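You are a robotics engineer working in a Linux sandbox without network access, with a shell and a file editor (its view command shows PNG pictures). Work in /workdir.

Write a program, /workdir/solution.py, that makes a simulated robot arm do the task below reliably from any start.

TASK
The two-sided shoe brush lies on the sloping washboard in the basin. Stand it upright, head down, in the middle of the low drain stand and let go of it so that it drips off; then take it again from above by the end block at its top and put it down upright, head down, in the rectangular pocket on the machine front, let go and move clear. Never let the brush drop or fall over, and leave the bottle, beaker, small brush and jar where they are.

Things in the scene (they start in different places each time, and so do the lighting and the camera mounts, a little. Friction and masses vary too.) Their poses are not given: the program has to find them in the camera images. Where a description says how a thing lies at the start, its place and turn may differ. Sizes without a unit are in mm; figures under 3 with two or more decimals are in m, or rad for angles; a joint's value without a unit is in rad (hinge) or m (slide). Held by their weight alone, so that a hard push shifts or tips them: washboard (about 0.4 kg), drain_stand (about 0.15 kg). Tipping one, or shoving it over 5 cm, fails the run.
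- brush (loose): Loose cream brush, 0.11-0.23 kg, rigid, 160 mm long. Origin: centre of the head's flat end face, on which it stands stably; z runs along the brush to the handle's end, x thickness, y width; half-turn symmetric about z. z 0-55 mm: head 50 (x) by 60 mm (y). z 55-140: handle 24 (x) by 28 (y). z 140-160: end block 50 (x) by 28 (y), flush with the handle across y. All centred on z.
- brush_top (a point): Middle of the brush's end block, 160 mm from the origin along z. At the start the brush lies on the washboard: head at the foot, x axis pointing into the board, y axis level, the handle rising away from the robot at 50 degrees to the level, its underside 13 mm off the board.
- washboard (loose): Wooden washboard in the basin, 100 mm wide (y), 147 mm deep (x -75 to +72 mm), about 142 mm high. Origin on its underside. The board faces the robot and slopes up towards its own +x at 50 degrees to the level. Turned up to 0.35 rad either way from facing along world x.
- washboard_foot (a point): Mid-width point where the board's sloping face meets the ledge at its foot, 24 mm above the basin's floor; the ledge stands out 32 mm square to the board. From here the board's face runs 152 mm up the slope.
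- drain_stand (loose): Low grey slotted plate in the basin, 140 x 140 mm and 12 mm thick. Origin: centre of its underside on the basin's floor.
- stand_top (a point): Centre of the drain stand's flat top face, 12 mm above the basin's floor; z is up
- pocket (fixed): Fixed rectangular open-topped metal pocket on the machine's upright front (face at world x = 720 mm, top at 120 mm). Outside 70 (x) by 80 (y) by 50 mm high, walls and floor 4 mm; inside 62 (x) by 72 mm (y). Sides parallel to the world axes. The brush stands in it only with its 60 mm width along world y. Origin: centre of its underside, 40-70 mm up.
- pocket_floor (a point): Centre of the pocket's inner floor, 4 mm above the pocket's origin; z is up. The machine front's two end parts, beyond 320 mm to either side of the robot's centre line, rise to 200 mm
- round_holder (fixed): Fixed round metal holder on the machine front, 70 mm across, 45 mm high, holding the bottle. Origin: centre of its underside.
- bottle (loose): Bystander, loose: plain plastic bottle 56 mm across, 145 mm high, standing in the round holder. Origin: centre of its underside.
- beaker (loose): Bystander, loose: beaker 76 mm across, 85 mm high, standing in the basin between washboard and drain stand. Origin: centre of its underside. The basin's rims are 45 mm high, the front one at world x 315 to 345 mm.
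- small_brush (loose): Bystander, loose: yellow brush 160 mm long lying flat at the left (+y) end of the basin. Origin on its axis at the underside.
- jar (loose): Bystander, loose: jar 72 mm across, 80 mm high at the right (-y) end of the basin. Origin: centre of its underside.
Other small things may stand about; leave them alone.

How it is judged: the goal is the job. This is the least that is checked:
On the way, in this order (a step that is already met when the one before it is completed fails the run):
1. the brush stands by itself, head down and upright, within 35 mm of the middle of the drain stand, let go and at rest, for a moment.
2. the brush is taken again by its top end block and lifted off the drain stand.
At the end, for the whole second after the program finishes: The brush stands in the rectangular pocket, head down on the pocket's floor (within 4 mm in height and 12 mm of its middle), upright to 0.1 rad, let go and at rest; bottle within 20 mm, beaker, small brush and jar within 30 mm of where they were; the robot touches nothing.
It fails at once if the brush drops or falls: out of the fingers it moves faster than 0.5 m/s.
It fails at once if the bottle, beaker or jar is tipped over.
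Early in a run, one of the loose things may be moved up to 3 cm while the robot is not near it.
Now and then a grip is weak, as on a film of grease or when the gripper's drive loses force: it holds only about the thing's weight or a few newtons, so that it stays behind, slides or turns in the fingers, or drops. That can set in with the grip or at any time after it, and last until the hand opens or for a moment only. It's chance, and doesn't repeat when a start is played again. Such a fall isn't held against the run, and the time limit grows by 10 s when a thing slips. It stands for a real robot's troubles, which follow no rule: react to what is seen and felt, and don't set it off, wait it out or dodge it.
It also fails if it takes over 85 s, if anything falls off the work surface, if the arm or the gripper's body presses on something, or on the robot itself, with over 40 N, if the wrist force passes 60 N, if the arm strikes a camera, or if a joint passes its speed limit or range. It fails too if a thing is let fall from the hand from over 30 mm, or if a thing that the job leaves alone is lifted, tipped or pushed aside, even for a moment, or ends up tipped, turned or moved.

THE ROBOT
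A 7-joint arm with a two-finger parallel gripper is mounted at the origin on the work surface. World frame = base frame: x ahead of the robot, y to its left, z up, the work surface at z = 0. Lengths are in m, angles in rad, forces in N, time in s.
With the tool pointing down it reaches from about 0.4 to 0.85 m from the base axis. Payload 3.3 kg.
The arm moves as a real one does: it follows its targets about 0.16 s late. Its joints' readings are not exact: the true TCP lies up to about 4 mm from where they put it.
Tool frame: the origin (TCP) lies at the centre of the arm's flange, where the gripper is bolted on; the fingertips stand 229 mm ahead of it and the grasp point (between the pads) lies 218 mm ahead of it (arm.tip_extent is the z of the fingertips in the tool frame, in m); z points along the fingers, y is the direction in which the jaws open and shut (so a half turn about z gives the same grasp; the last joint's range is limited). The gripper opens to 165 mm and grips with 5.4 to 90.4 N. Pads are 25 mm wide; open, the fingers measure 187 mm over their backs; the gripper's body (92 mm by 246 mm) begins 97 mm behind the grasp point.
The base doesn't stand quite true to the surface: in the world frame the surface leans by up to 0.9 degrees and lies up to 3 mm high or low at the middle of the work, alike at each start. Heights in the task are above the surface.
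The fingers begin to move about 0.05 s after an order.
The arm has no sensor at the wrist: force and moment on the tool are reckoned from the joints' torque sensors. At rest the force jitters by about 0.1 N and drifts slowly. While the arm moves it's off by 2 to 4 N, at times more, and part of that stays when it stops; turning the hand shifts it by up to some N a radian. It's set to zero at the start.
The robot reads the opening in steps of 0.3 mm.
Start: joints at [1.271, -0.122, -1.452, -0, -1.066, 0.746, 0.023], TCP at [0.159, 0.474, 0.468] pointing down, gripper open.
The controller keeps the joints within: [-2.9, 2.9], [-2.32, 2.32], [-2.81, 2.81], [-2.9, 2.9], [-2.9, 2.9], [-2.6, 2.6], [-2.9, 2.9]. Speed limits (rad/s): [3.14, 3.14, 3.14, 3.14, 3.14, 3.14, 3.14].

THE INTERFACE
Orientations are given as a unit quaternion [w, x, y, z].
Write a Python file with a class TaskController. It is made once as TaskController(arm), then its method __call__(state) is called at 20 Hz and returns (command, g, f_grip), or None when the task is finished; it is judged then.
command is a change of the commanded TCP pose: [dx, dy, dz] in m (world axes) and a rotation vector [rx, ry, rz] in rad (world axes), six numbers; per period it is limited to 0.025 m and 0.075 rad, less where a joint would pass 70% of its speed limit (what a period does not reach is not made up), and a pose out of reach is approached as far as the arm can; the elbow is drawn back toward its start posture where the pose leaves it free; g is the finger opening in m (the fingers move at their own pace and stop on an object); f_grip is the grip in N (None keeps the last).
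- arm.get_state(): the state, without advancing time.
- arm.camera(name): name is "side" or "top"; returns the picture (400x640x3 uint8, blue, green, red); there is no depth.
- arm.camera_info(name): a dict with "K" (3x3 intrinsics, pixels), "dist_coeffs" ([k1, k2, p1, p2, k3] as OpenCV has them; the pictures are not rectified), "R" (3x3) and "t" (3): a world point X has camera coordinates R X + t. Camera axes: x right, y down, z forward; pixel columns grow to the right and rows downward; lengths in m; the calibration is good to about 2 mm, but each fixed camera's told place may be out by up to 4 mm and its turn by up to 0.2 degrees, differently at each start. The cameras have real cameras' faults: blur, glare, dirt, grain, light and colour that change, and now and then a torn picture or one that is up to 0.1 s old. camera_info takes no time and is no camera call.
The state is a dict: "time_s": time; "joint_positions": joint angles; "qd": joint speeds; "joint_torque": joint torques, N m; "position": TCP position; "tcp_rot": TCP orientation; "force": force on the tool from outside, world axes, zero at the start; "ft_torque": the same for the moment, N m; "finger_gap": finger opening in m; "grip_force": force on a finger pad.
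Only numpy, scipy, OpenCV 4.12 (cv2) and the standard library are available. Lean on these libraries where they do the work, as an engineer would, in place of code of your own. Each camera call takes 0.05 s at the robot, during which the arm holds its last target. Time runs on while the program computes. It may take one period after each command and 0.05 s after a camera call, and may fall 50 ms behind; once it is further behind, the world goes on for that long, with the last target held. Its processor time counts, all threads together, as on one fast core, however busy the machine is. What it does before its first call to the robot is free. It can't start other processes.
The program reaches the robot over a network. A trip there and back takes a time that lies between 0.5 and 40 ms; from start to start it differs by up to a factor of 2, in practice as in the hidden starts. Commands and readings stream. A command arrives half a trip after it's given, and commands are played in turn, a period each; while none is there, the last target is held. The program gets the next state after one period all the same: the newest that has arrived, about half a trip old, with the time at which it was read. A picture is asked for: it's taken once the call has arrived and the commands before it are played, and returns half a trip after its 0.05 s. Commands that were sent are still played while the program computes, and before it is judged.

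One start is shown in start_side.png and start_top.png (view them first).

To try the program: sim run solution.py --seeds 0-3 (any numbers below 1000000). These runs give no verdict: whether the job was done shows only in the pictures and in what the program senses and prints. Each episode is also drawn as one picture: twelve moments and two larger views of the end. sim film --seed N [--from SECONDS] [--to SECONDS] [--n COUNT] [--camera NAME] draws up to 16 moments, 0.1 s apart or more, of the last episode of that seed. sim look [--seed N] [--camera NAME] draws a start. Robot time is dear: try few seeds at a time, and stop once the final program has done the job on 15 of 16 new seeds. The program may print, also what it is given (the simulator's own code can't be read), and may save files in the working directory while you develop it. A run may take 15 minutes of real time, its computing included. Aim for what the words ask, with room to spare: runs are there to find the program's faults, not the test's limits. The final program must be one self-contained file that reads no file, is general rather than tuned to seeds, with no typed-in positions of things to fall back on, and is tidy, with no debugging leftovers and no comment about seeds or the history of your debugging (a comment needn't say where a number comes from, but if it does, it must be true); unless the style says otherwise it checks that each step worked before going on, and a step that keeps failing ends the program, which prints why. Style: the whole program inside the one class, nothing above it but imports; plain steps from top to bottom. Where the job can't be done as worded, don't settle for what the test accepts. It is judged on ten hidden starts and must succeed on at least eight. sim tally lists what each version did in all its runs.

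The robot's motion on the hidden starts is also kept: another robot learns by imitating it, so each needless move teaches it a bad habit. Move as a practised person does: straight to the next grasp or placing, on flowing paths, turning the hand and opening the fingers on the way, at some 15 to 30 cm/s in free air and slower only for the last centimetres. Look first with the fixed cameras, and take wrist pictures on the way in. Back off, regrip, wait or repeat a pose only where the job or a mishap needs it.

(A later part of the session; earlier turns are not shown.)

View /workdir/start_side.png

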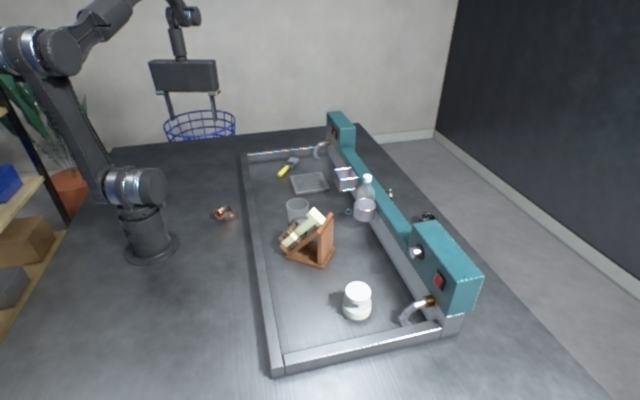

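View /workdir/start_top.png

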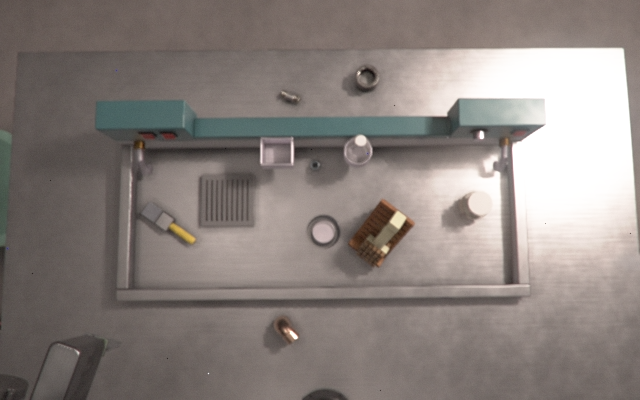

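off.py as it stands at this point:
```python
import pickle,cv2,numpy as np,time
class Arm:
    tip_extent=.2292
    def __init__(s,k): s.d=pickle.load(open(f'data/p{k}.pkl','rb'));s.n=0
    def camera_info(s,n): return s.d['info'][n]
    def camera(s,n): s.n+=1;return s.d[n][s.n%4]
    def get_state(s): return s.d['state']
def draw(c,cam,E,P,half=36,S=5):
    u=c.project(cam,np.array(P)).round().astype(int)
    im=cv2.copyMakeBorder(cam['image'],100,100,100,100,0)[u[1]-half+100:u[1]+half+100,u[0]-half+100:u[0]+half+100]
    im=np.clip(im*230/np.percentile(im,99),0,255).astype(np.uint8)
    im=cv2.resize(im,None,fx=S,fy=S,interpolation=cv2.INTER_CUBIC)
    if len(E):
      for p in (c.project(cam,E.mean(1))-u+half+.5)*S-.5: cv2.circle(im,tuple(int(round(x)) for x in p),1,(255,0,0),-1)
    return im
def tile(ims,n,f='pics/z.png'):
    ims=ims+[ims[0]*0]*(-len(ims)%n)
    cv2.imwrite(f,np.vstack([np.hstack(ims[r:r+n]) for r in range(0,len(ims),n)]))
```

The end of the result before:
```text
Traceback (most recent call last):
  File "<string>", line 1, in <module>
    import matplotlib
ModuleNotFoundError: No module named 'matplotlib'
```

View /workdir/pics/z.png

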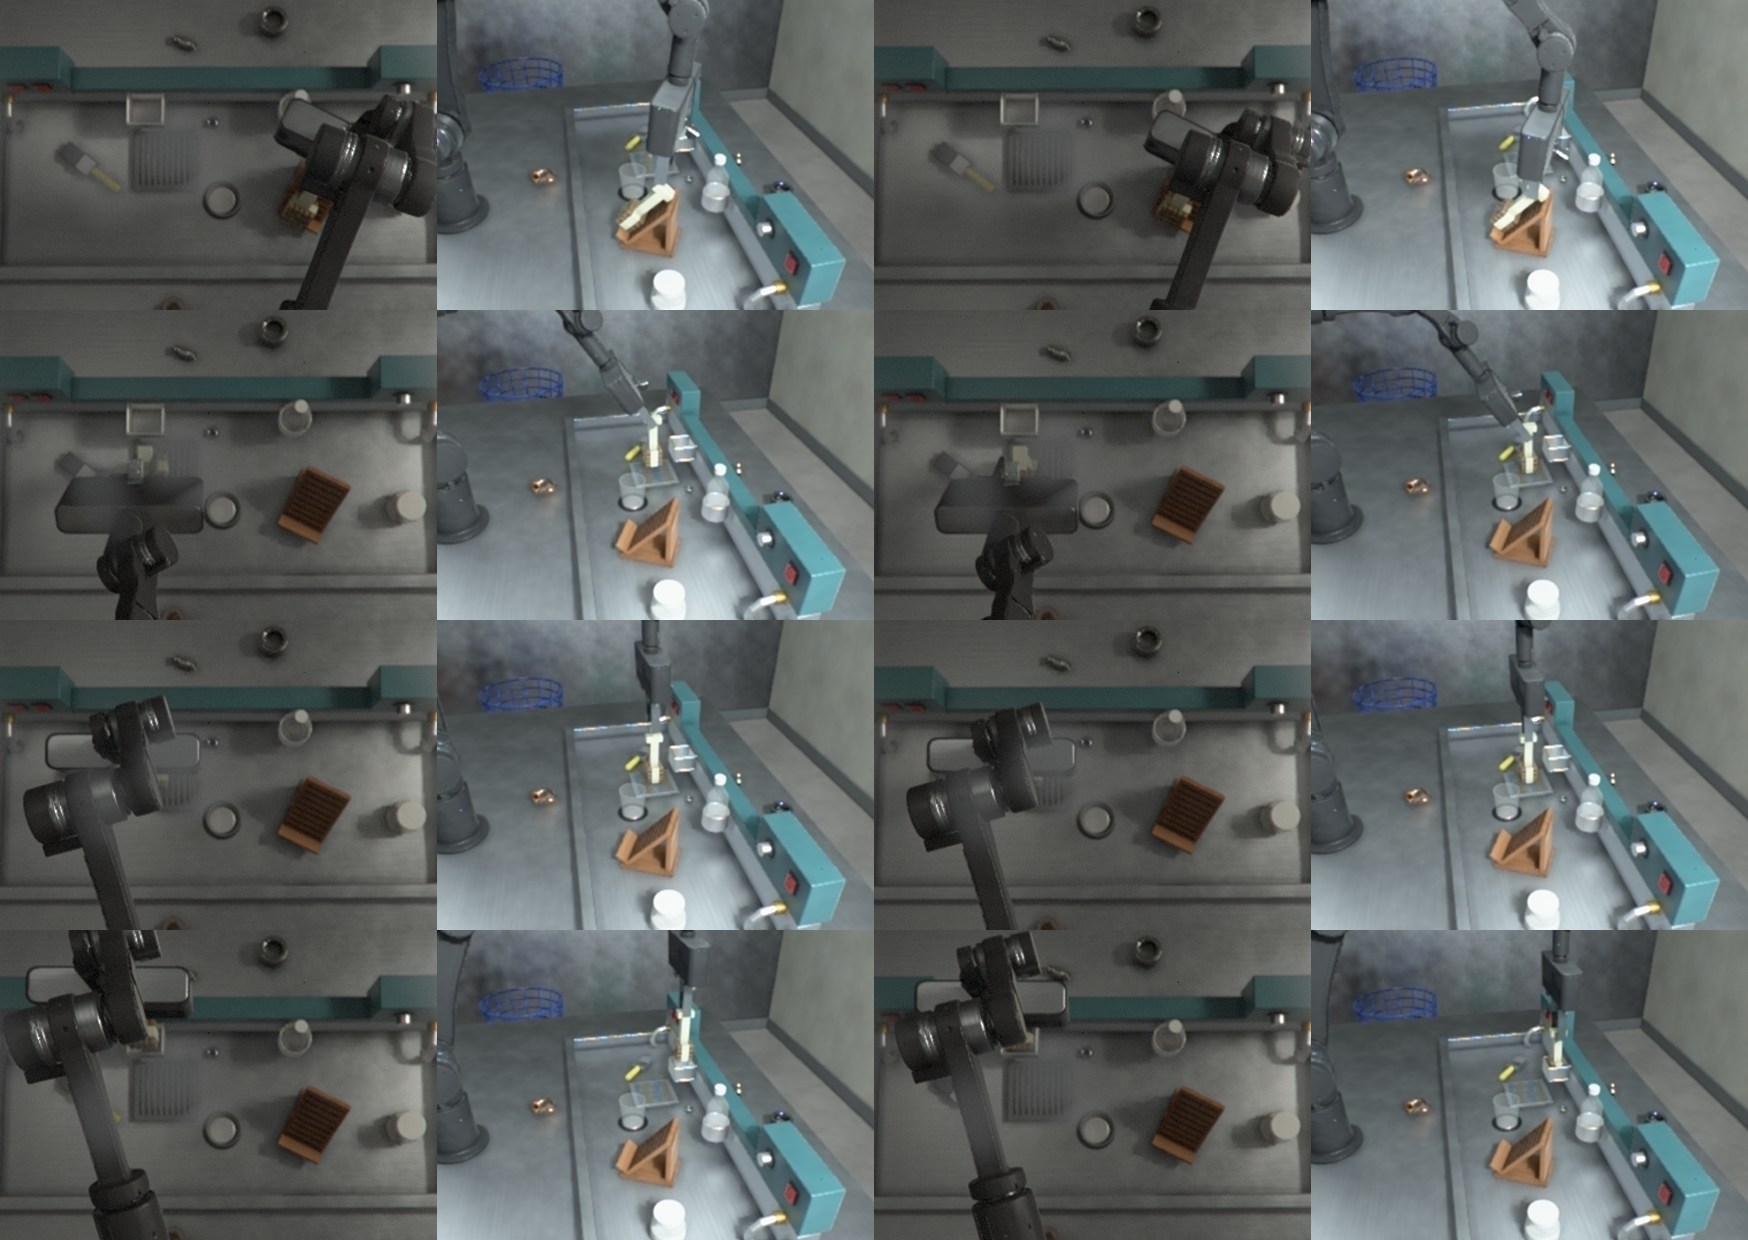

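```bash
cd /workdir; cat >> off.py <<'E'
class LogArm:
    tip_extent=.2292
    def __init__(s,f): s.L=pickle.load(open(f,'rb'));s.i=0
    def camera_info(s,n): return s.L['info'][n]
    def camera(s,n):
        m,k,im=s.L['pics'][s.i];assert m==n;s.i+=1;s.k=k;return im
    def get_state(s): return s.L['st'][0]
np.set_printoptions(precision=4,suppress=True,linewidth=170)
E
cat perc.py mot.py > tmpc.py; cat > t3.py <<'E'
from off import *
from tmpc import *
import sys
ims=[]
for f in sys.argv[1:]:
    a=LogArm(f);c=TaskController(a)
    for n in('top','side'): c.look(n,3);c.register(n)
    G=c.pose([-0.002, 0, 0.138], [0, np.radians(147), 0]);G2=c.pose([0,0,.151],[0,np.pi,0])
    for tag,g in zip('pre grip hover released above grip2 hover2 released2'.split(),[G@c.pose([0,0,-.06]),G,G,G,c.up(G2,.04),G2,G2,G2]):
        cams=[c.look('top'),c.look('side')];c.state=a.L['st'][a.k-1];H=c.hand();w=c.state['finger_gap']/2
        solid=[(H,np.array([[[-.046,-.123,-.22],[.046,.123,-.097]],[[-.0125,w,-.1],[.0125,w+.011,.011]],[[-.0125,-w-.011,-.1],[.0125,-w,.011]]]))]
        B=H@np.linalg.inv(g);s=np.arange(-.009,.01,.003)
        use=cams if tag in('hover','released') else cams[1:]
        for u in([use,cams[1:]] if len(use)>1 else [use]):
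            T,q=c.locate_brush(u,[B],c.grid(s,[0],s),[.005,.005 if len(u)>1 else .0003,.005,.003,.03,.003],solid)
            D=np.linalg.inv(B)@T
            print(tag,len(u),(c.apply(T,[0,0,.1])-c.apply(B,[0,0,.1]))*1e3,Rotation.from_matrix(D[:3,:3]).as_rotvec(degrees=True).round(1),round(q,2),T[:3,3])
            E=c.apply(T,c.brush_edges);cam=u[0];ims.append(draw(c,cam,E[c.visible(cam,E,[(T,c.BRUSH)]+solid)],c.apply(T,[0,0,.08])))
tile(ims,5)
E
python3 t3.py logs/r0.pkl logs/r1.pkl; cat > tr.py <<'E'
from off import *
from tmpc import *
import sys
a=LogArm(sys.argv[1]);c=TaskController(a);t0,t1=map(float,sys.argv[2:4]);n=int(sys.argv[4]) if len(sys.argv)>4 else 1
for s,T in list(zip(a.L['st'],a.L['tgt']))[::n]:
    if t0<=s['time_s']<=t1: c.state=s;print('%.2f'%s['time_s'],(T[:3,3]*1e3).round(1),((c.hand()-T)[:3,3]*1e3).round(1),s['force'].round(1),s['ft_torque'].round(2),round(s['finger_gap']*1e3,1),round(s['grip_force'],1))
E
python3 tr.py logs/r1.pkl 5 12.6 2;python3 tr.py logs/r1.pkl 18.5 21.4 2
```

View /workdir/pics/z.png

```text
pre 1 [-0.6002 -0.092  -2.2016] [-0.   1.5  0. ] 0.41 [0.5049 0.2426 0.044 ]
grip 1 [-0.9864 -0.1603 -3.9746] [0.  1.9 0. ] 0.41 [0.5036 0.2424 0.043 ]
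hover 2 [ 5.3638 -0.8216 -3.0317] [ 0.  1. -0.] 0.47 [ 0.6069 -0.2007  0.0367]
hover 1 [ 5.6331 -0.0073 -3.7596] [0.  0.9 0. ] 0.46 [ 0.6072 -0.1999  0.036 ]
released 2 [ 9.3881 -1.9308  3.922 ] [ 0.   0.9 -0. ] 0.43 [ 0.6112 -0.2017  0.013 ]
released 1 [10.0157 -0.0024  2.2664] [ 0.   0.8 -0. ] 0.44 [ 0.6119 -0.1997  0.0113]
above 1 [ 4.4261 -0.0111 -4.9189] [ 0.   1.4 -0. ] 0.46 [ 0.6128 -0.2002  0.0108]
grip2 1 [ 4.8931 -0.0038 -4.1522] [ 0.   2.2 -0. ] 0.46 [ 0.6115 -0.2011  0.0125]
hover2 1 [ 4.8269 -0.0001 -4.3355] [0.  1.7 0. ] 0.51 [ 0.6823 -0.1719  0.1166]
released2 1 [ 6.181  -0.0083 -0.6342] [0.  1.7 0. ] 0.36 [ 0.6843 -0.1714  0.057 ]
pre 1 [-1.2463  0.6265  0.2088] [ 0.   0.4 -0. ] 0.54 [ 0.4437 -0.1607  0.0421]
grip 1 [-0.4469  0.2111  0.5965] [ 0.   0.4 -0. ] 0.52 [ 0.4446 -0.1608  0.0432]
hover 2 [3.9738 0.1138 1.2462] [ 0.   0.3 -0.1] 0.51 [0.5807 0.1477 0.0413]
hover 1 [ 4.1292 -0.0009  1.1291] [ 0.   0.6 -0.1] 0.5 [0.5804 0.1475 0.0412]
released 2 [7.5236 0.9345 9.3983] [ 0.   0.4 -0. ] 0.54 [0.5843 0.1494 0.0146]
released 1 [7.3075 0.0106 9.4948] [ 0.   0.4 -0. ] 0.54 [0.5841 0.1484 0.0147]
above 1 [2.3286 0.0213 1.0448] [ 0.   1.2 -0.1] 0.57 [0.585  0.151  0.0133]
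grip2 1 [2.687  0.0049 0.3631] [ 0.   1.4 -0.1] 0.55 [0.5851 0.1509 0.0136]
hover2 1 [1.4968 0.0002 0.2621] [ 0.   0.6 -0. ] 0.56 [0.682  0.1631 0.1132]
released2 1 [1.1919 0.0002 4.4446] [ 0.   0.6 -0. ] 0.31 [0.6825 0.1633 0.05  ]
5.02 [ 523.  -200.4  154.7] [ 3.  -1.6 26. ] [ 1.6 -4.1 -1.2] [-0.69 -0.47  0.23] 69.9 0.0
5.12 [ 522.4 -200.1  148.7] [ 2.3 -1.2 20.2] [ 1.5 -5.1 -1.2] [-0.89 -0.45  0.29] 69.9 0.0
5.22 [ 522.3 -200.   148.2] [ 1.1 -0.5 10.1] [ 2.3 -4.9 -0.2] [-0.87 -0.5   0.29] 69.9 0.0
5.32 [ 522.3 -200.   148.2] [ 0.2 -0.1  3.8] [ 3.  -3.9 -3.7] [-0.62 -0.8   0.27] 66.8 0.0
5.42 [ 522.3 -200.   148.2] [ 0.3 -0.1  1.9] [ 1.9 -4.3 -1.1] [-0.78 -0.48  0.26] 45.6 0.0
5.52 [ 522.3 -200.   148.2] [ 0.6 -0.   1.5] [ 2.4 -6.8  0.3] [-1.13 -0.42  0.35] 27.7 59.6
5.62 [ 522.3 -200.   148.2] [ 0.5 -0.1  1.5] [ 1.7 -5.2 -0.5] [-0.87 -0.46  0.3 ] 27.7 59.6
5.72 [ 522.3 -200.   148.2] [ 0.5 -0.1  1.5] [ 2.  -5.1 -0.6] [-0.87 -0.48  0.34] 27.7 59.6
5.82 [ 522.3 -200.   148.2] [ 0.5 -0.1  1.5] [ 1.8 -4.8  0.1] [-0.81 -0.39  0.35] 27.7 59.6
5.92 [ 522.3 -200.   148.2] [ 0.5 -0.1  1.5] [ 1.9 -5.2  0.5] [-0.87 -0.39  0.39] 27.7 59.6
6.02 [ 522.3 -200.   148.2] [ 0.5 -0.1  1.5] [ 1.5 -4.9  0.9] [-0.82 -0.34  0.39] 27.7 59.6
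6.12 [ 522.3 -200.   148.2] [ 0.5 -0.1  1.5] [ 1.5 -4.9  1. ] [-0.79 -0.31  0.39] 27.7 59.6
6.22 [ 522.3 -200.   148.4] [ 0.5 -0.1  1.3] [ 1.6 -5.   1.2] [-0.81 -0.35  0.4 ] 27.7 59.6
6.45 [ 522.3 -200.   150.7] [ 0.5 -0.1 -1. ] [ 1.6 -4.9  1.6] [-0.81 -0.34  0.4 ] 27.7 59.6
6.55 [ 522.3 -200.   158.2] [ 0.5 -0.1 -8.5] [ 1.7 -5.   1.6] [-0.82 -0.32  0.4 ] 27.7 59.6
6.65 [ 522.3 -200.   170.9] [  0.2   0.1 -20.7] [ 2.9 -4.4 -5.3] [-0.85 -0.89  0.26] 27.7 59.6
6.75 [ 522.3 -200.   185.7] [ -0.8   0.5 -29.6] [ 1.2 -3.9 -4.5] [-0.77 -0.54  0.23] 27.7 59.6
6.85 [ 522.4 -199.5  200.8] [ -0.3  -0.3 -32.3] [ 2.6 -3.6 -4.5] [-0.66 -0.78  0.24] 27.7 59.6
6.95 [ 522.9 -196.1  216.2] [ -0.1  -3.9 -32.7] [ 1.  -5.7 -2.9] [-1.05 -0.49  0.28] 27.7 59.6
7.05 [ 524.1 -187.7  232.2] [ -1.  -11.9 -33.3] [ 1.6 -5.2 -2.8] [-0.92 -0.53  0.24] 27.7 59.6
7.15 [ 525.9 -175.6  248.7] [ -2.4 -21.  -34.3] [ 2.8 -7.8 -3.5] [-1.34 -0.67  0.32] 27.7 59.6
7.25 [ 527.9 -162.3  265.3] [ -2.7 -26.9 -32.9] [ 2.6 -7.2 -4.6] [-1.18 -0.65  0.29] 27.7 59.6
7.35 [ 529.9 -148.7  281.6] [ -2.8 -29.4 -31.8] [ 3.  -4.9 -2.4] [-0.88 -0.5   0.21] 27.7 59.6
7.45 [ 532.2 -133.2  295. ] [ -4.3 -31.7 -28.1] [ 4.1 -5.8 -3.9] [-0.95 -0.6   0.19] 27.7 59.6
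7.55 [ 535.1 -113.7  302.4] [ -6.2 -37.3 -19.4] [ 2.1 -3.1 -1.8] [-0.5  -0.14  0.08] 27.7 59.6
7.65 [538.6 -90.4 304.2] [ -7.4 -45.   -7.6] [ 2.5 -5.6 -0.7] [-0.9  -0.14  0.07] 27.7 59.6
7.75 [542.2 -65.8 303.8] [ -8.3 -50.1   1. ] [ 2.9 -5.1 -0.8] [-0.83 -0.12  0.04] 27.7 59.6
7.85 [545.9 -41.1 303.4] [ -9.4 -52.3   4.4] [ 3.6 -4.2 -0.9] [-0.68 -0.12  0.05] 27.7 59.6
7.95 [549.6 -16.3 303. ] [-10.5 -52.9   4.9] [ 0.6 -3.4 -0.4] [-0.62  0.47 -0.09] 27.7 59.6
8.05 [553.3   8.4 302.5] [-10.7 -53.3   4.9] [ 2.8 -3.  -1.5] [-0.51  0.19  0.01] 27.7 59.6
8.15 [556.9  33.1 302.1] [-10.8 -53.6   4.8] [ 2.3 -4.3 -1.3] [-0.7   0.31 -0.08] 27.7 59.6
8.25 [560.6  57.8 301.6] [-10.9 -53.9   4.7] [ 1.4 -4.2 -0.7] [-0.68  0.54 -0.14] 27.7 59.6
8.35 [564.3  82.6 301.2] [-11.  -54.2   4.6] [ 2.4 -4.2 -2.3] [-0.56  0.49 -0.12] 27.7 59.6
8.45 [567.9 107.1 300.6] [-11.  -54.3   4.6] [ 2.6 -2.1 -0.4] [-0.37  0.42 -0.01] 27.7 59.6
8.55 [571.1 128.8 297.7] [-10.6 -51.6   6.8] [ 1.2 -2.5 -0.5] [-0.43  0.67 -0.1 ] 27.7 59.6
8.65 [573.2 142.5 288.6] [ -9.  -41.   15.1] [ 2.1 -3.7  0.2] [-0.58  0.57 -0.16] 27.7 59.6
8.75 [573.9 147.4 272.5] [ -6.7 -22.7  28.1] [ 2.8 -0.3 -0.8] [-0.08  0.58  0.08] 27.7 59.6
8.85 [574.  148.  252.9] [-4.5 -8.8 39.4] [ 1.8 -1.2  1.1] [-0.35  0.59 -0.05] 27.7 59.6
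8.95 [574.  148.  232.9] [-3.5 -1.6 45. ] [ 0.2 -3.6  0.4] [-0.64  0.88 -0.3 ] 27.7 59.6
9.05 [574. 148. 213.] [-3.3  0.7 46.7] [ 0.6 -2.7 -1.3] [-0.42  1.01 -0.19] 27.7 59.6
9.15 [574.  148.  194.5] [-3.1  1.2 45.7] [ 2.4 -1.3  0.2] [-0.29  0.62 -0.01] 27.7 59.6
9.25 [574.  148.  181.4] [-3.1  1.3 39.4] [ 2.2 -3.1 -0.2] [-0.55  0.67 -0.17] 27.7 59.6
9.35 [574.  148.  175.9] [-3.1  1.2 27.7] [ 3.5 -2.7 -2.4] [-0.4   0.65 -0.06] 27.7 59.6
9.45 [574. 148. 175.] [-2.2  1.3 15.1] [ 1.8 -2.9 -1.3] [-0.51  0.82 -0.16] 27.7 59.6
9.55 [574. 148. 175.] [-1.4  1.1  7.4] [ 1.1 -2.9 -1.3] [-0.52  0.93 -0.21] 27.7 59.6
9.65 [574. 148. 175.] [-0.5  0.8  4.4] [ 1.  -4.4 -0.2] [-0.71  0.86 -0.32] 27.7 59.6
9.75 [574. 148. 175.] [0.3 0.  3.3] [ 1.7 -4.6 -0.6] [-0.74  0.78 -0.31] 27.7 59.6
9.98 [574. 148. 175.] [ 0.5 -0.1  2.3] [ 1.8 -4.9  1. ] [-0.87  0.64 -0.35] 27.7 59.6
10.08 [574. 148. 175.] [ 0.4 -0.1  2.1] [ 1.4 -3.8  0.8] [-0.7   0.72 -0.28] 27.7 59.6
10.18 [574. 148. 175.] [ 0.4 -0.1  2. ] [ 1.9 -3.9  0.9] [-0.69  0.62 -0.25] 27.7 59.6
10.28 [574. 148. 171.] [ 0.5 -0.1  6. ] [ 2.1 -4.   0.8] [-0.75  0.64 -0.28] 27.7 59.6
10.38 [574.  148.  163.6] [ 0.6  0.  12.9] [ 1.2 -3.6  1.3] [-0.65  0.7  -0.24] 27.7 59.6
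10.48 [574.  148.  160.3] [ 0.8  0.2 12.7] [ 1.9 -1.2  0.3] [-0.25  0.73 -0.03] 27.7 59.6
10.58 [574.  148.  158.3] [ 0.1 -0.   8.5] [ 2.1 -2.6 -0.4] [-0.47  0.71 -0.12] 27.7 59.6
10.68 [574.  148.  156.3] [-0.1  0.   6.4] [ 3.  -3.2 -0.5] [-0.55  0.61 -0.15] 27.7 59.6
10.78 [574.  148.  154.3] [0.2 0.3 6.3] [ 1.4 -2.5  0.8] [-0.46  0.72 -0.14] 27.7 59.6
10.88 [574.  148.  152.3] [0.3 0.4 6.3] [ 1.4 -1.9  1.1] [-0.42  0.72 -0.1 ] 27.7 59.6
10.98 [574.  148.  150.3] [0.3 0.5 6.3] [ 2.5 -2.7 -1.4] [-0.41  0.78 -0.14] 27.7 59.6
11.08 [574.  148.  148.3] [0.3 0.5 6.3] [ 1.4 -3.2 -1.8] [-0.47  0.94 -0.21] 27.7 59.6
11.18 [574.  148.  146.3] [0.3 0.5 6.3] [ 1.3 -3.3 -1.9] [-0.51  0.98 -0.22] 27.7 59.6
11.28 [574.  148.  144.3] [0.3 0.5 6.3] [ 0.4 -3.3 -1.7] [-0.48  1.1  -0.26] 27.7 59.6
11.38 [574.  148.  142.3] [1.3 0.7 7.6] [-1.1 -3.   4.6] [-0.5   0.71 -0.25] 27.7 59.6
11.48 [574.  148.  141.3] [2.5 1.  8.5] [-1.  -4.3  7.9] [-0.65  0.39 -0.35] 27.7 59.6
11.58 [574.  148.  141.3] [3.7 1.5 8.4] [-0.1 -3.5 11.4] [-0.54  0.02 -0.22] 27.7 59.6
11.68 [574.  148.  141.3] [4.3 1.8 8.4] [-0.7 -3.6 13.1] [-0.62  0.01 -0.28] 27.7 59.6
11.78 [574.  148.  141.3] [4.5 1.9 8.4] [-0.1 -3.9 13.1] [-0.65 -0.05 -0.27] 27.7 59.6
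11.88 [574.  148.  141.3] [4.5 1.9 8.4] [-0.2 -3.9 13.1] [-0.66 -0.06 -0.26] 27.7 59.6
11.98 [574.  148.  141.3] [4.  1.8 7.4] [ 1.5 -3.4  2.1] [-0.57  0.53 -0.23] 30.8 0.0
12.08 [574.  148.  141.3] [2.6 1.3 4.1] [ 2.  -2.6  1.8] [-0.45  0.45 -0.13] 52.4 0.0
12.18 [574.  148.  141.3] [1.7 0.9 2.9] [ 1.9 -2.5  0.3] [-0.4   0.57 -0.13] 67.8 0.0
12.28 [574.  148.  141.3] [1.1 0.7 2.3] [ 0.9 -2.   1.5] [-0.36  0.63 -0.12] 69.6 0.0
12.38 [574.  148.  141.3] [0.8 0.6 2.1] [ 0.6 -1.7  2.5] [-0.39  0.6  -0.13] 69.9 0.0
12.48 [574.  148.  141.3] [0.6 0.5 1.8] [ 1.8 -1.8  2.1] [-0.35  0.46 -0.08] 69.9 0.0
18.52 [680.5 162.6 263. ] [0.4 0.4 1.4] [ 2.9 -4.1 -2.4] [-0.67 -0.42  0.16] 27.7 60.0
18.62 [680.5 162.6 263. ] [0.5 0.4 1.3] [ 2.5 -4.1 -2.5] [-0.64 -0.41  0.17] 27.7 60.0
18.72 [680.5 162.6 259. ] [0.5 0.5 5.3] [ 2.3 -3.9 -2.7] [-0.62 -0.34  0.14] 27.7 60.0
18.82 [680.5 162.6 251. ] [ 0.6  0.5 12.8] [ 2.1 -3.5 -2.4] [-0.57 -0.33  0.13] 27.7 60.0
18.92 [680.5 162.6 243. ] [ 0.7  0.5 17.1] [ 3.7 -3.9 -1.3] [-0.67 -0.57  0.2 ] 27.7 60.0
19.02 [680.5 162.6 235. ] [ 0.5  0.4 18.2] [ 2.5 -3.8 -2.3] [-0.6  -0.38  0.15] 27.7 60.0
19.12 [680.5 162.6 227. ] [ 0.4  0.4 18.2] [ 2.4 -0.9 -1.7] [-0.17 -0.35  0.12] 27.7 60.0
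19.22 [680.5 162.6 219. ] [ 0.4  0.4 18.3] [ 3.4 -1.4 -1.5] [-0.26 -0.53  0.17] 27.7 60.0
19.32 [680.5 162.6 214. ] [ 0.4  0.4 15.4] [ 1.1 -3.4 -2.7] [-0.54 -0.15  0.08] 27.7 60.0
19.42 [680.5 162.6 212. ] [0.4 0.4 9.8] [ 2.9 -2.4 -2.9] [-0.36 -0.44  0.16] 27.7 60.0
19.52 [680.5 162.6 210. ] [0.2 0.4 6.6] [ 3.5 -2.1 -2.2] [-0.36 -0.54  0.18] 27.7 60.0
19.62 [680.5 162.6 208. ] [0.4 0.5 5.9] [ 3.9 -1.4 -1.6] [-0.26 -0.61  0.18] 27.7 60.0
19.72 [680.5 162.6 206. ] [0.6 0.5 5.8] [ 2.4 -2.6 -1.3] [-0.46 -0.38  0.15] 27.7 60.0
19.82 [680.5 162.6 204. ] [0.6 0.5 5.8] [ 2.1 -3.4 -1.9] [-0.56 -0.31  0.13] 27.7 60.0
19.92 [680.5 162.6 202. ] [0.5 0.5 5.8] [ 2.9 -3.  -1.8] [-0.51 -0.43  0.17] 27.7 60.0
20.02 [680.5 162.6 200. ] [0.5 0.5 5.8] [ 2.1 -1.8 -2.4] [-0.31 -0.31  0.11] 27.7 60.0
20.12 [680.5 162.6 198. ] [0.5 0.5 5.8] [ 2.  -1.3 -2.2] [-0.19 -0.32  0.1 ] 27.7 60.0
20.22 [680.5 162.6 196. ] [0.5 0.5 5.8] [ 2.  -3.  -2.5] [-0.48 -0.29  0.12] 27.7 60.0
20.32 [680.5 162.6 195. ] [0.6 0.6 6.2] [ 0.7 -3.6  5.8] [-0.67  0.09  0.13] 27.7 60.0
20.42 [680.5 162.6 195. ] [0.6 0.6 6.2] [-0.4 -4.2 10.1] [-0.84  0.36  0.14] 27.7 60.0
20.52 [680.5 162.6 195. ] [0.7 0.6 6.2] [-0.3 -4.3 10.6] [-0.86  0.39  0.15] 27.7 60.0
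20.62 [680.5 162.6 195. ] [0.7 0.6 6.2] [-0.1 -4.2 10.6] [-0.86  0.41  0.16] 27.7 60.0
20.72 [680.5 162.6 195. ] [0.7 0.6 6.2] [-0.1 -4.1 10.7] [-0.86  0.41  0.17] 27.7 60.0
20.82 [680.5 162.6 195. ] [1.7 0.9 5.6] [ 2.  -3.7  1.3] [-0.63 -0.25  0.1 ] 30.5 0.0
20.92 [680.5 162.6 195. ] [1.5 0.7 4.3] [ 1.6 -3.  -1.9] [-0.44 -0.26  0.1 ] 52.1 0.0
21.02 [680.5 162.6 195. ] [1.2 0.7 3.5] [ 1.3 -2.4 -0.7] [-0.38 -0.25  0.12] 67.8 0.0
21.12 [680.5 162.6 195. ] [1.2 0.7 2.7] [ 1.8 -2.8 -0.5] [-0.48 -0.27  0.11] 69.6 0.0
21.22 [680.5 162.6 195. ] [1.2 0.7 2. ] [ 2.6 -2.5  0.9] [-0.44 -0.33  0.12] 69.9 0.0
21.32 [680.5 162.6 195.2] [0.9 0.6 1.3] [ 1.2 -1.2 -0. ] [-0.22 -0.15  0.07] 69.9 0.0
```

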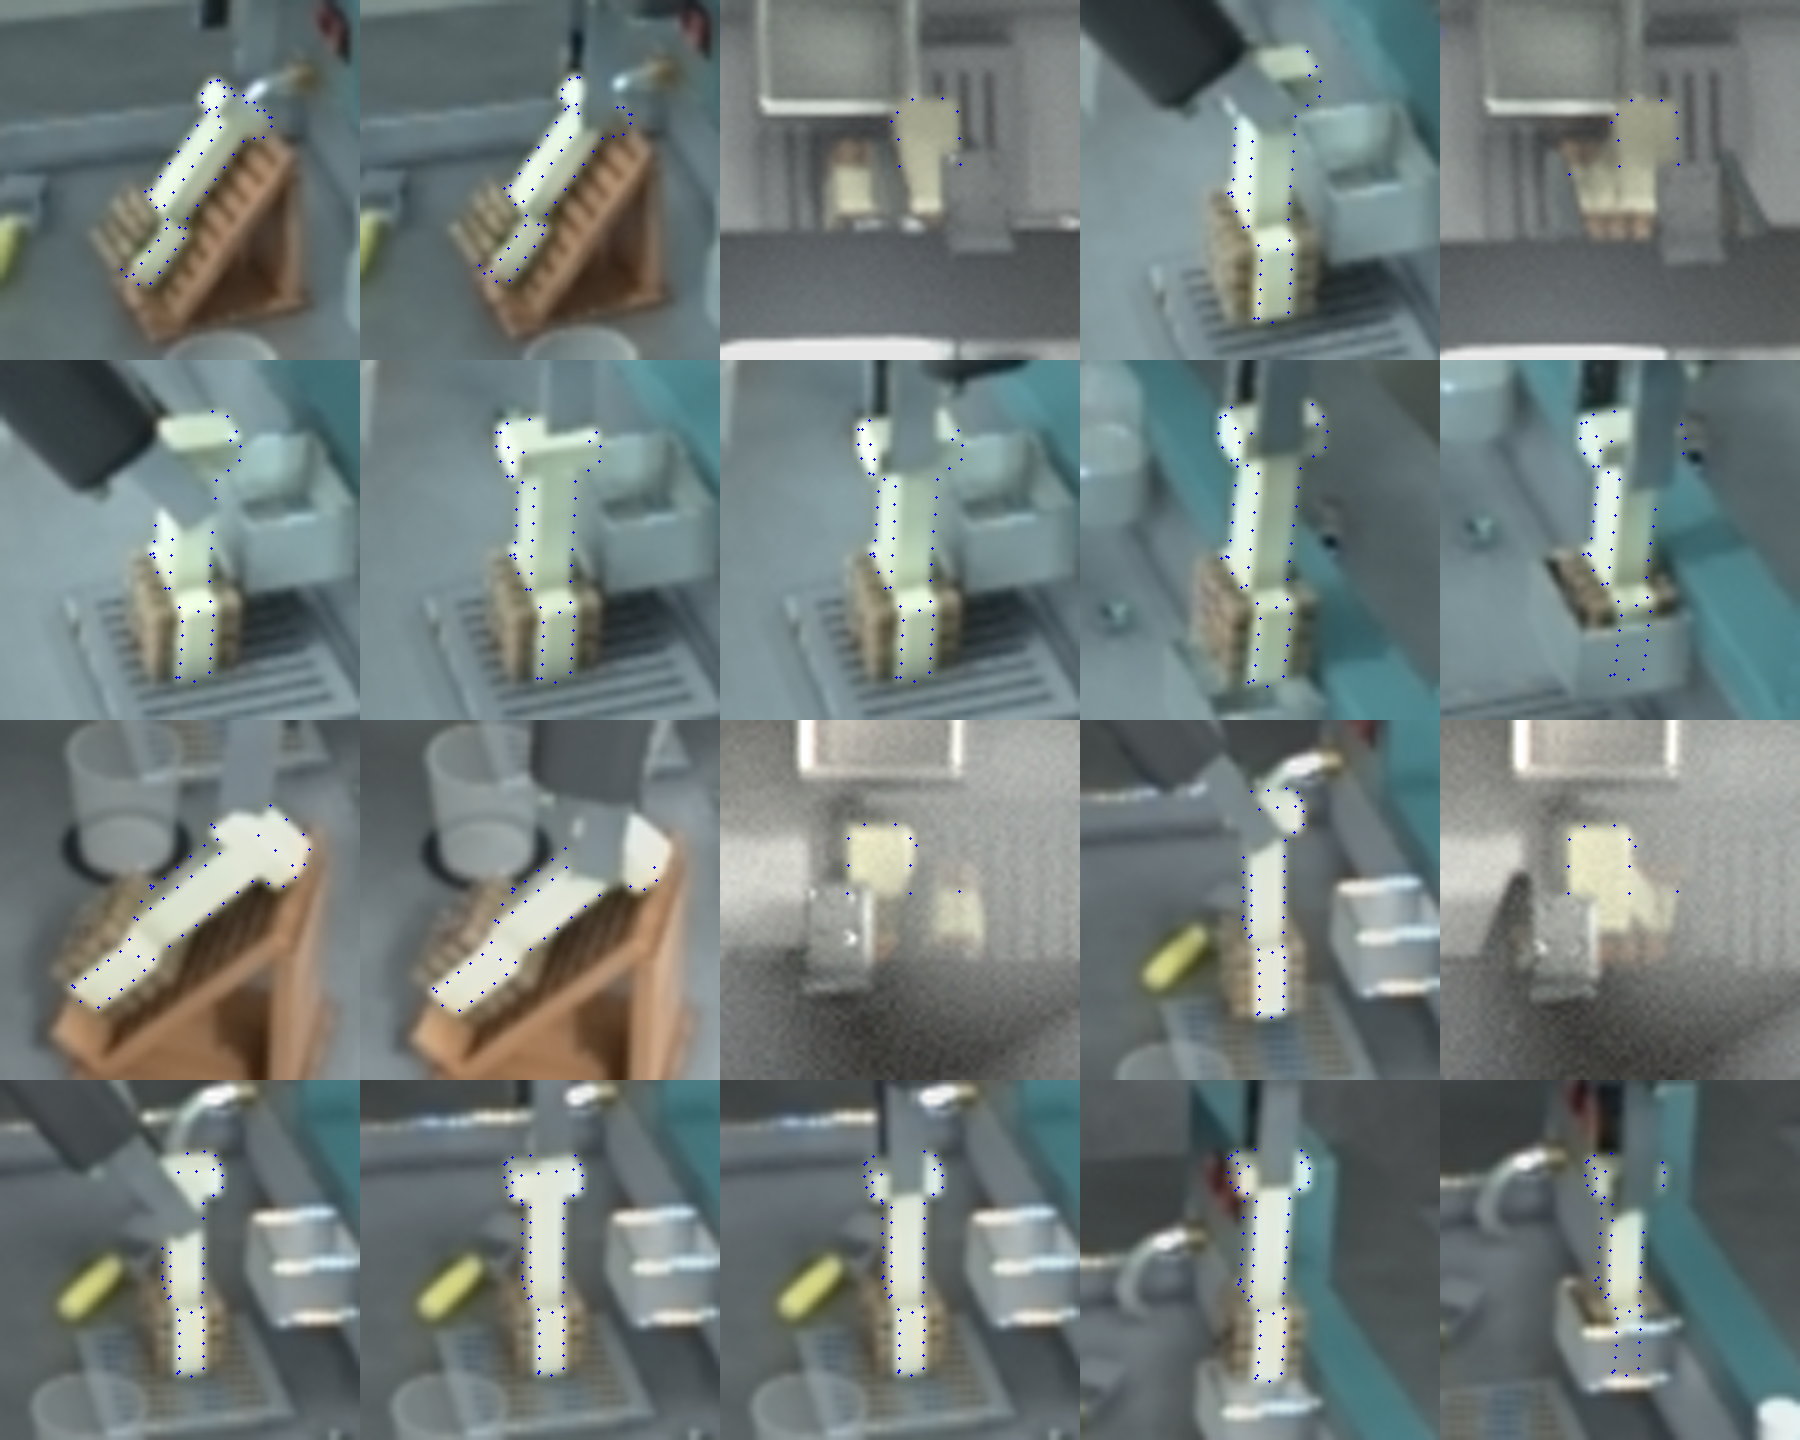

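```bash
cd /workdir; cat > t4.py <<'E'
from off import *
from tmpc import *
ims=[]
for f in ['logs/r0.pkl','logs/r1.pkl']:
    a=LogArm(f);c=TaskController(a)
    for n in('top','side'): c.look(n,3);c.register(n)
    for tag in 'pre grip hover released above grip2 hover2 released2 end'.split():
        cams=[c.look('top'),c.look('side')];c.state=a.L['st'][a.k-1];H=c.hand();w=c.state['finger_gap']/2
        b=np.array([[[-.03,-.123,-.2],[.03,.123,-.097]],[[-.0125,w,-.1],[.0125,w+.011,.011]],[[-.0125,-w-.011,-.1],[.0125,-w,.011]]])
        E=c.apply(H,c.box_edges(b))
        for cam in cams:
            if (tag,cam is cams[0]) in(('released',True),('released',False),('above',False),('pre',False)):
                ims.append(draw(c,cam,E[c.visible(cam,E,[(H,b)])],c.apply(H,[0,0,-.08]),56,4))
tile(ims,4)
E
python3 t4.py; cat > kin.py <<'E'
import pickle,numpy as np
from scipy.spatial.transform import Rotation as R
from scipy.optimize import least_squares
import glob
S=[s for f in glob.glob('logs/r*.pkl') for s in pickle.load(open(f,'rb'))['st'][::4]]
Q=np.array([s['joint_positions'] for s in S]);P=np.array([s['position'] for s in S]);O=R.from_quat([s['tcp_rot'] for s in S],scalar_first=True)
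print(Q.min(0),Q.max(0))
def fk(W,Pt,p0,r0,Q):
    r=R.identity(len(Q));p=np.zeros((len(Q),3))
    for i in range(7):
        e=R.from_rotvec(Q[:,i,None]*W[i]);p=p+r.apply(Pt[i]-e.apply(Pt[i]));r=r*e
    return p+r.apply(p0),r*r0
def un(x): W=x[:21].reshape(7,3);return W/np.linalg.norm(W,axis=1)[:,None]
best=None
for t in range(12):
    rng=np.random.default_rng(t);x=rng.normal(size=24);x[:3]=0,0,1
    r=least_squares(lambda x:np.r_[(fk(un(x),np.zeros((7,3)),np.zeros(3),R.from_rotvec(x[21:]),Q[::3])[1]*O[::3].inv()).as_rotvec().ravel()],x,max_nfev=60)
    if best is None or r.cost<best.cost: best=r
    if best.cost<1e-7:break
W=un(best.x);r0=R.from_rotvec(best.x[21:]);print(best.cost,W.round(3),r0.as_matrix().round(3))
r=least_squares(lambda x:np.r_[(fk(W,x[:21].reshape(7,3),x[21:],r0,Q)[0]-P).ravel(),1e-4*x],np.zeros(24));print(r.cost,r.x.reshape(8,3).round(4))
pickle.dump((W,r.x[:21].reshape(7,3),r.x[21:],r0),open('kin.pkl','wb'))
E
time python3 kin.py
```

View /workdir/pics/z.png

```text
[-0.51404024 -0.45875345 -2.05867129 -0.31825847 -1.21325941  0.16655997
 -0.6211758 ] [ 1.26944885  0.37108633 -0.84821241  0.33055111 -0.80116397  1.04129608
  0.58512563]
8.5134155220409e-26 [[ 0.  0.  1.]
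 [-0.  1. -0.]
 [-0. -1.  0.]
 [-0.  0.  1.]
 [ 0. -1.  0.]
 [-0.  1.  0.]
 [ 0.  0.  1.]] [[ 1.  0.  0.]
 [-0.  1.  0.]
 [-0. -0.  1.]]
2.4294167816706507e-08 [[ 0.      0.      0.    ]
 [ 0.     -0.      0.2372]
 [ 0.     -0.      0.6052]
 [ 0.      0.0094 -0.    ]
 [ 0.      0.      1.0711]
 [-0.      0.      1.2071]
 [-0.     -0.0116 -0.    ]
 [ 0.     -0.0116  1.3533]]

real	0m3.540s
user	0m4.832s
sys	0m0.108s
```

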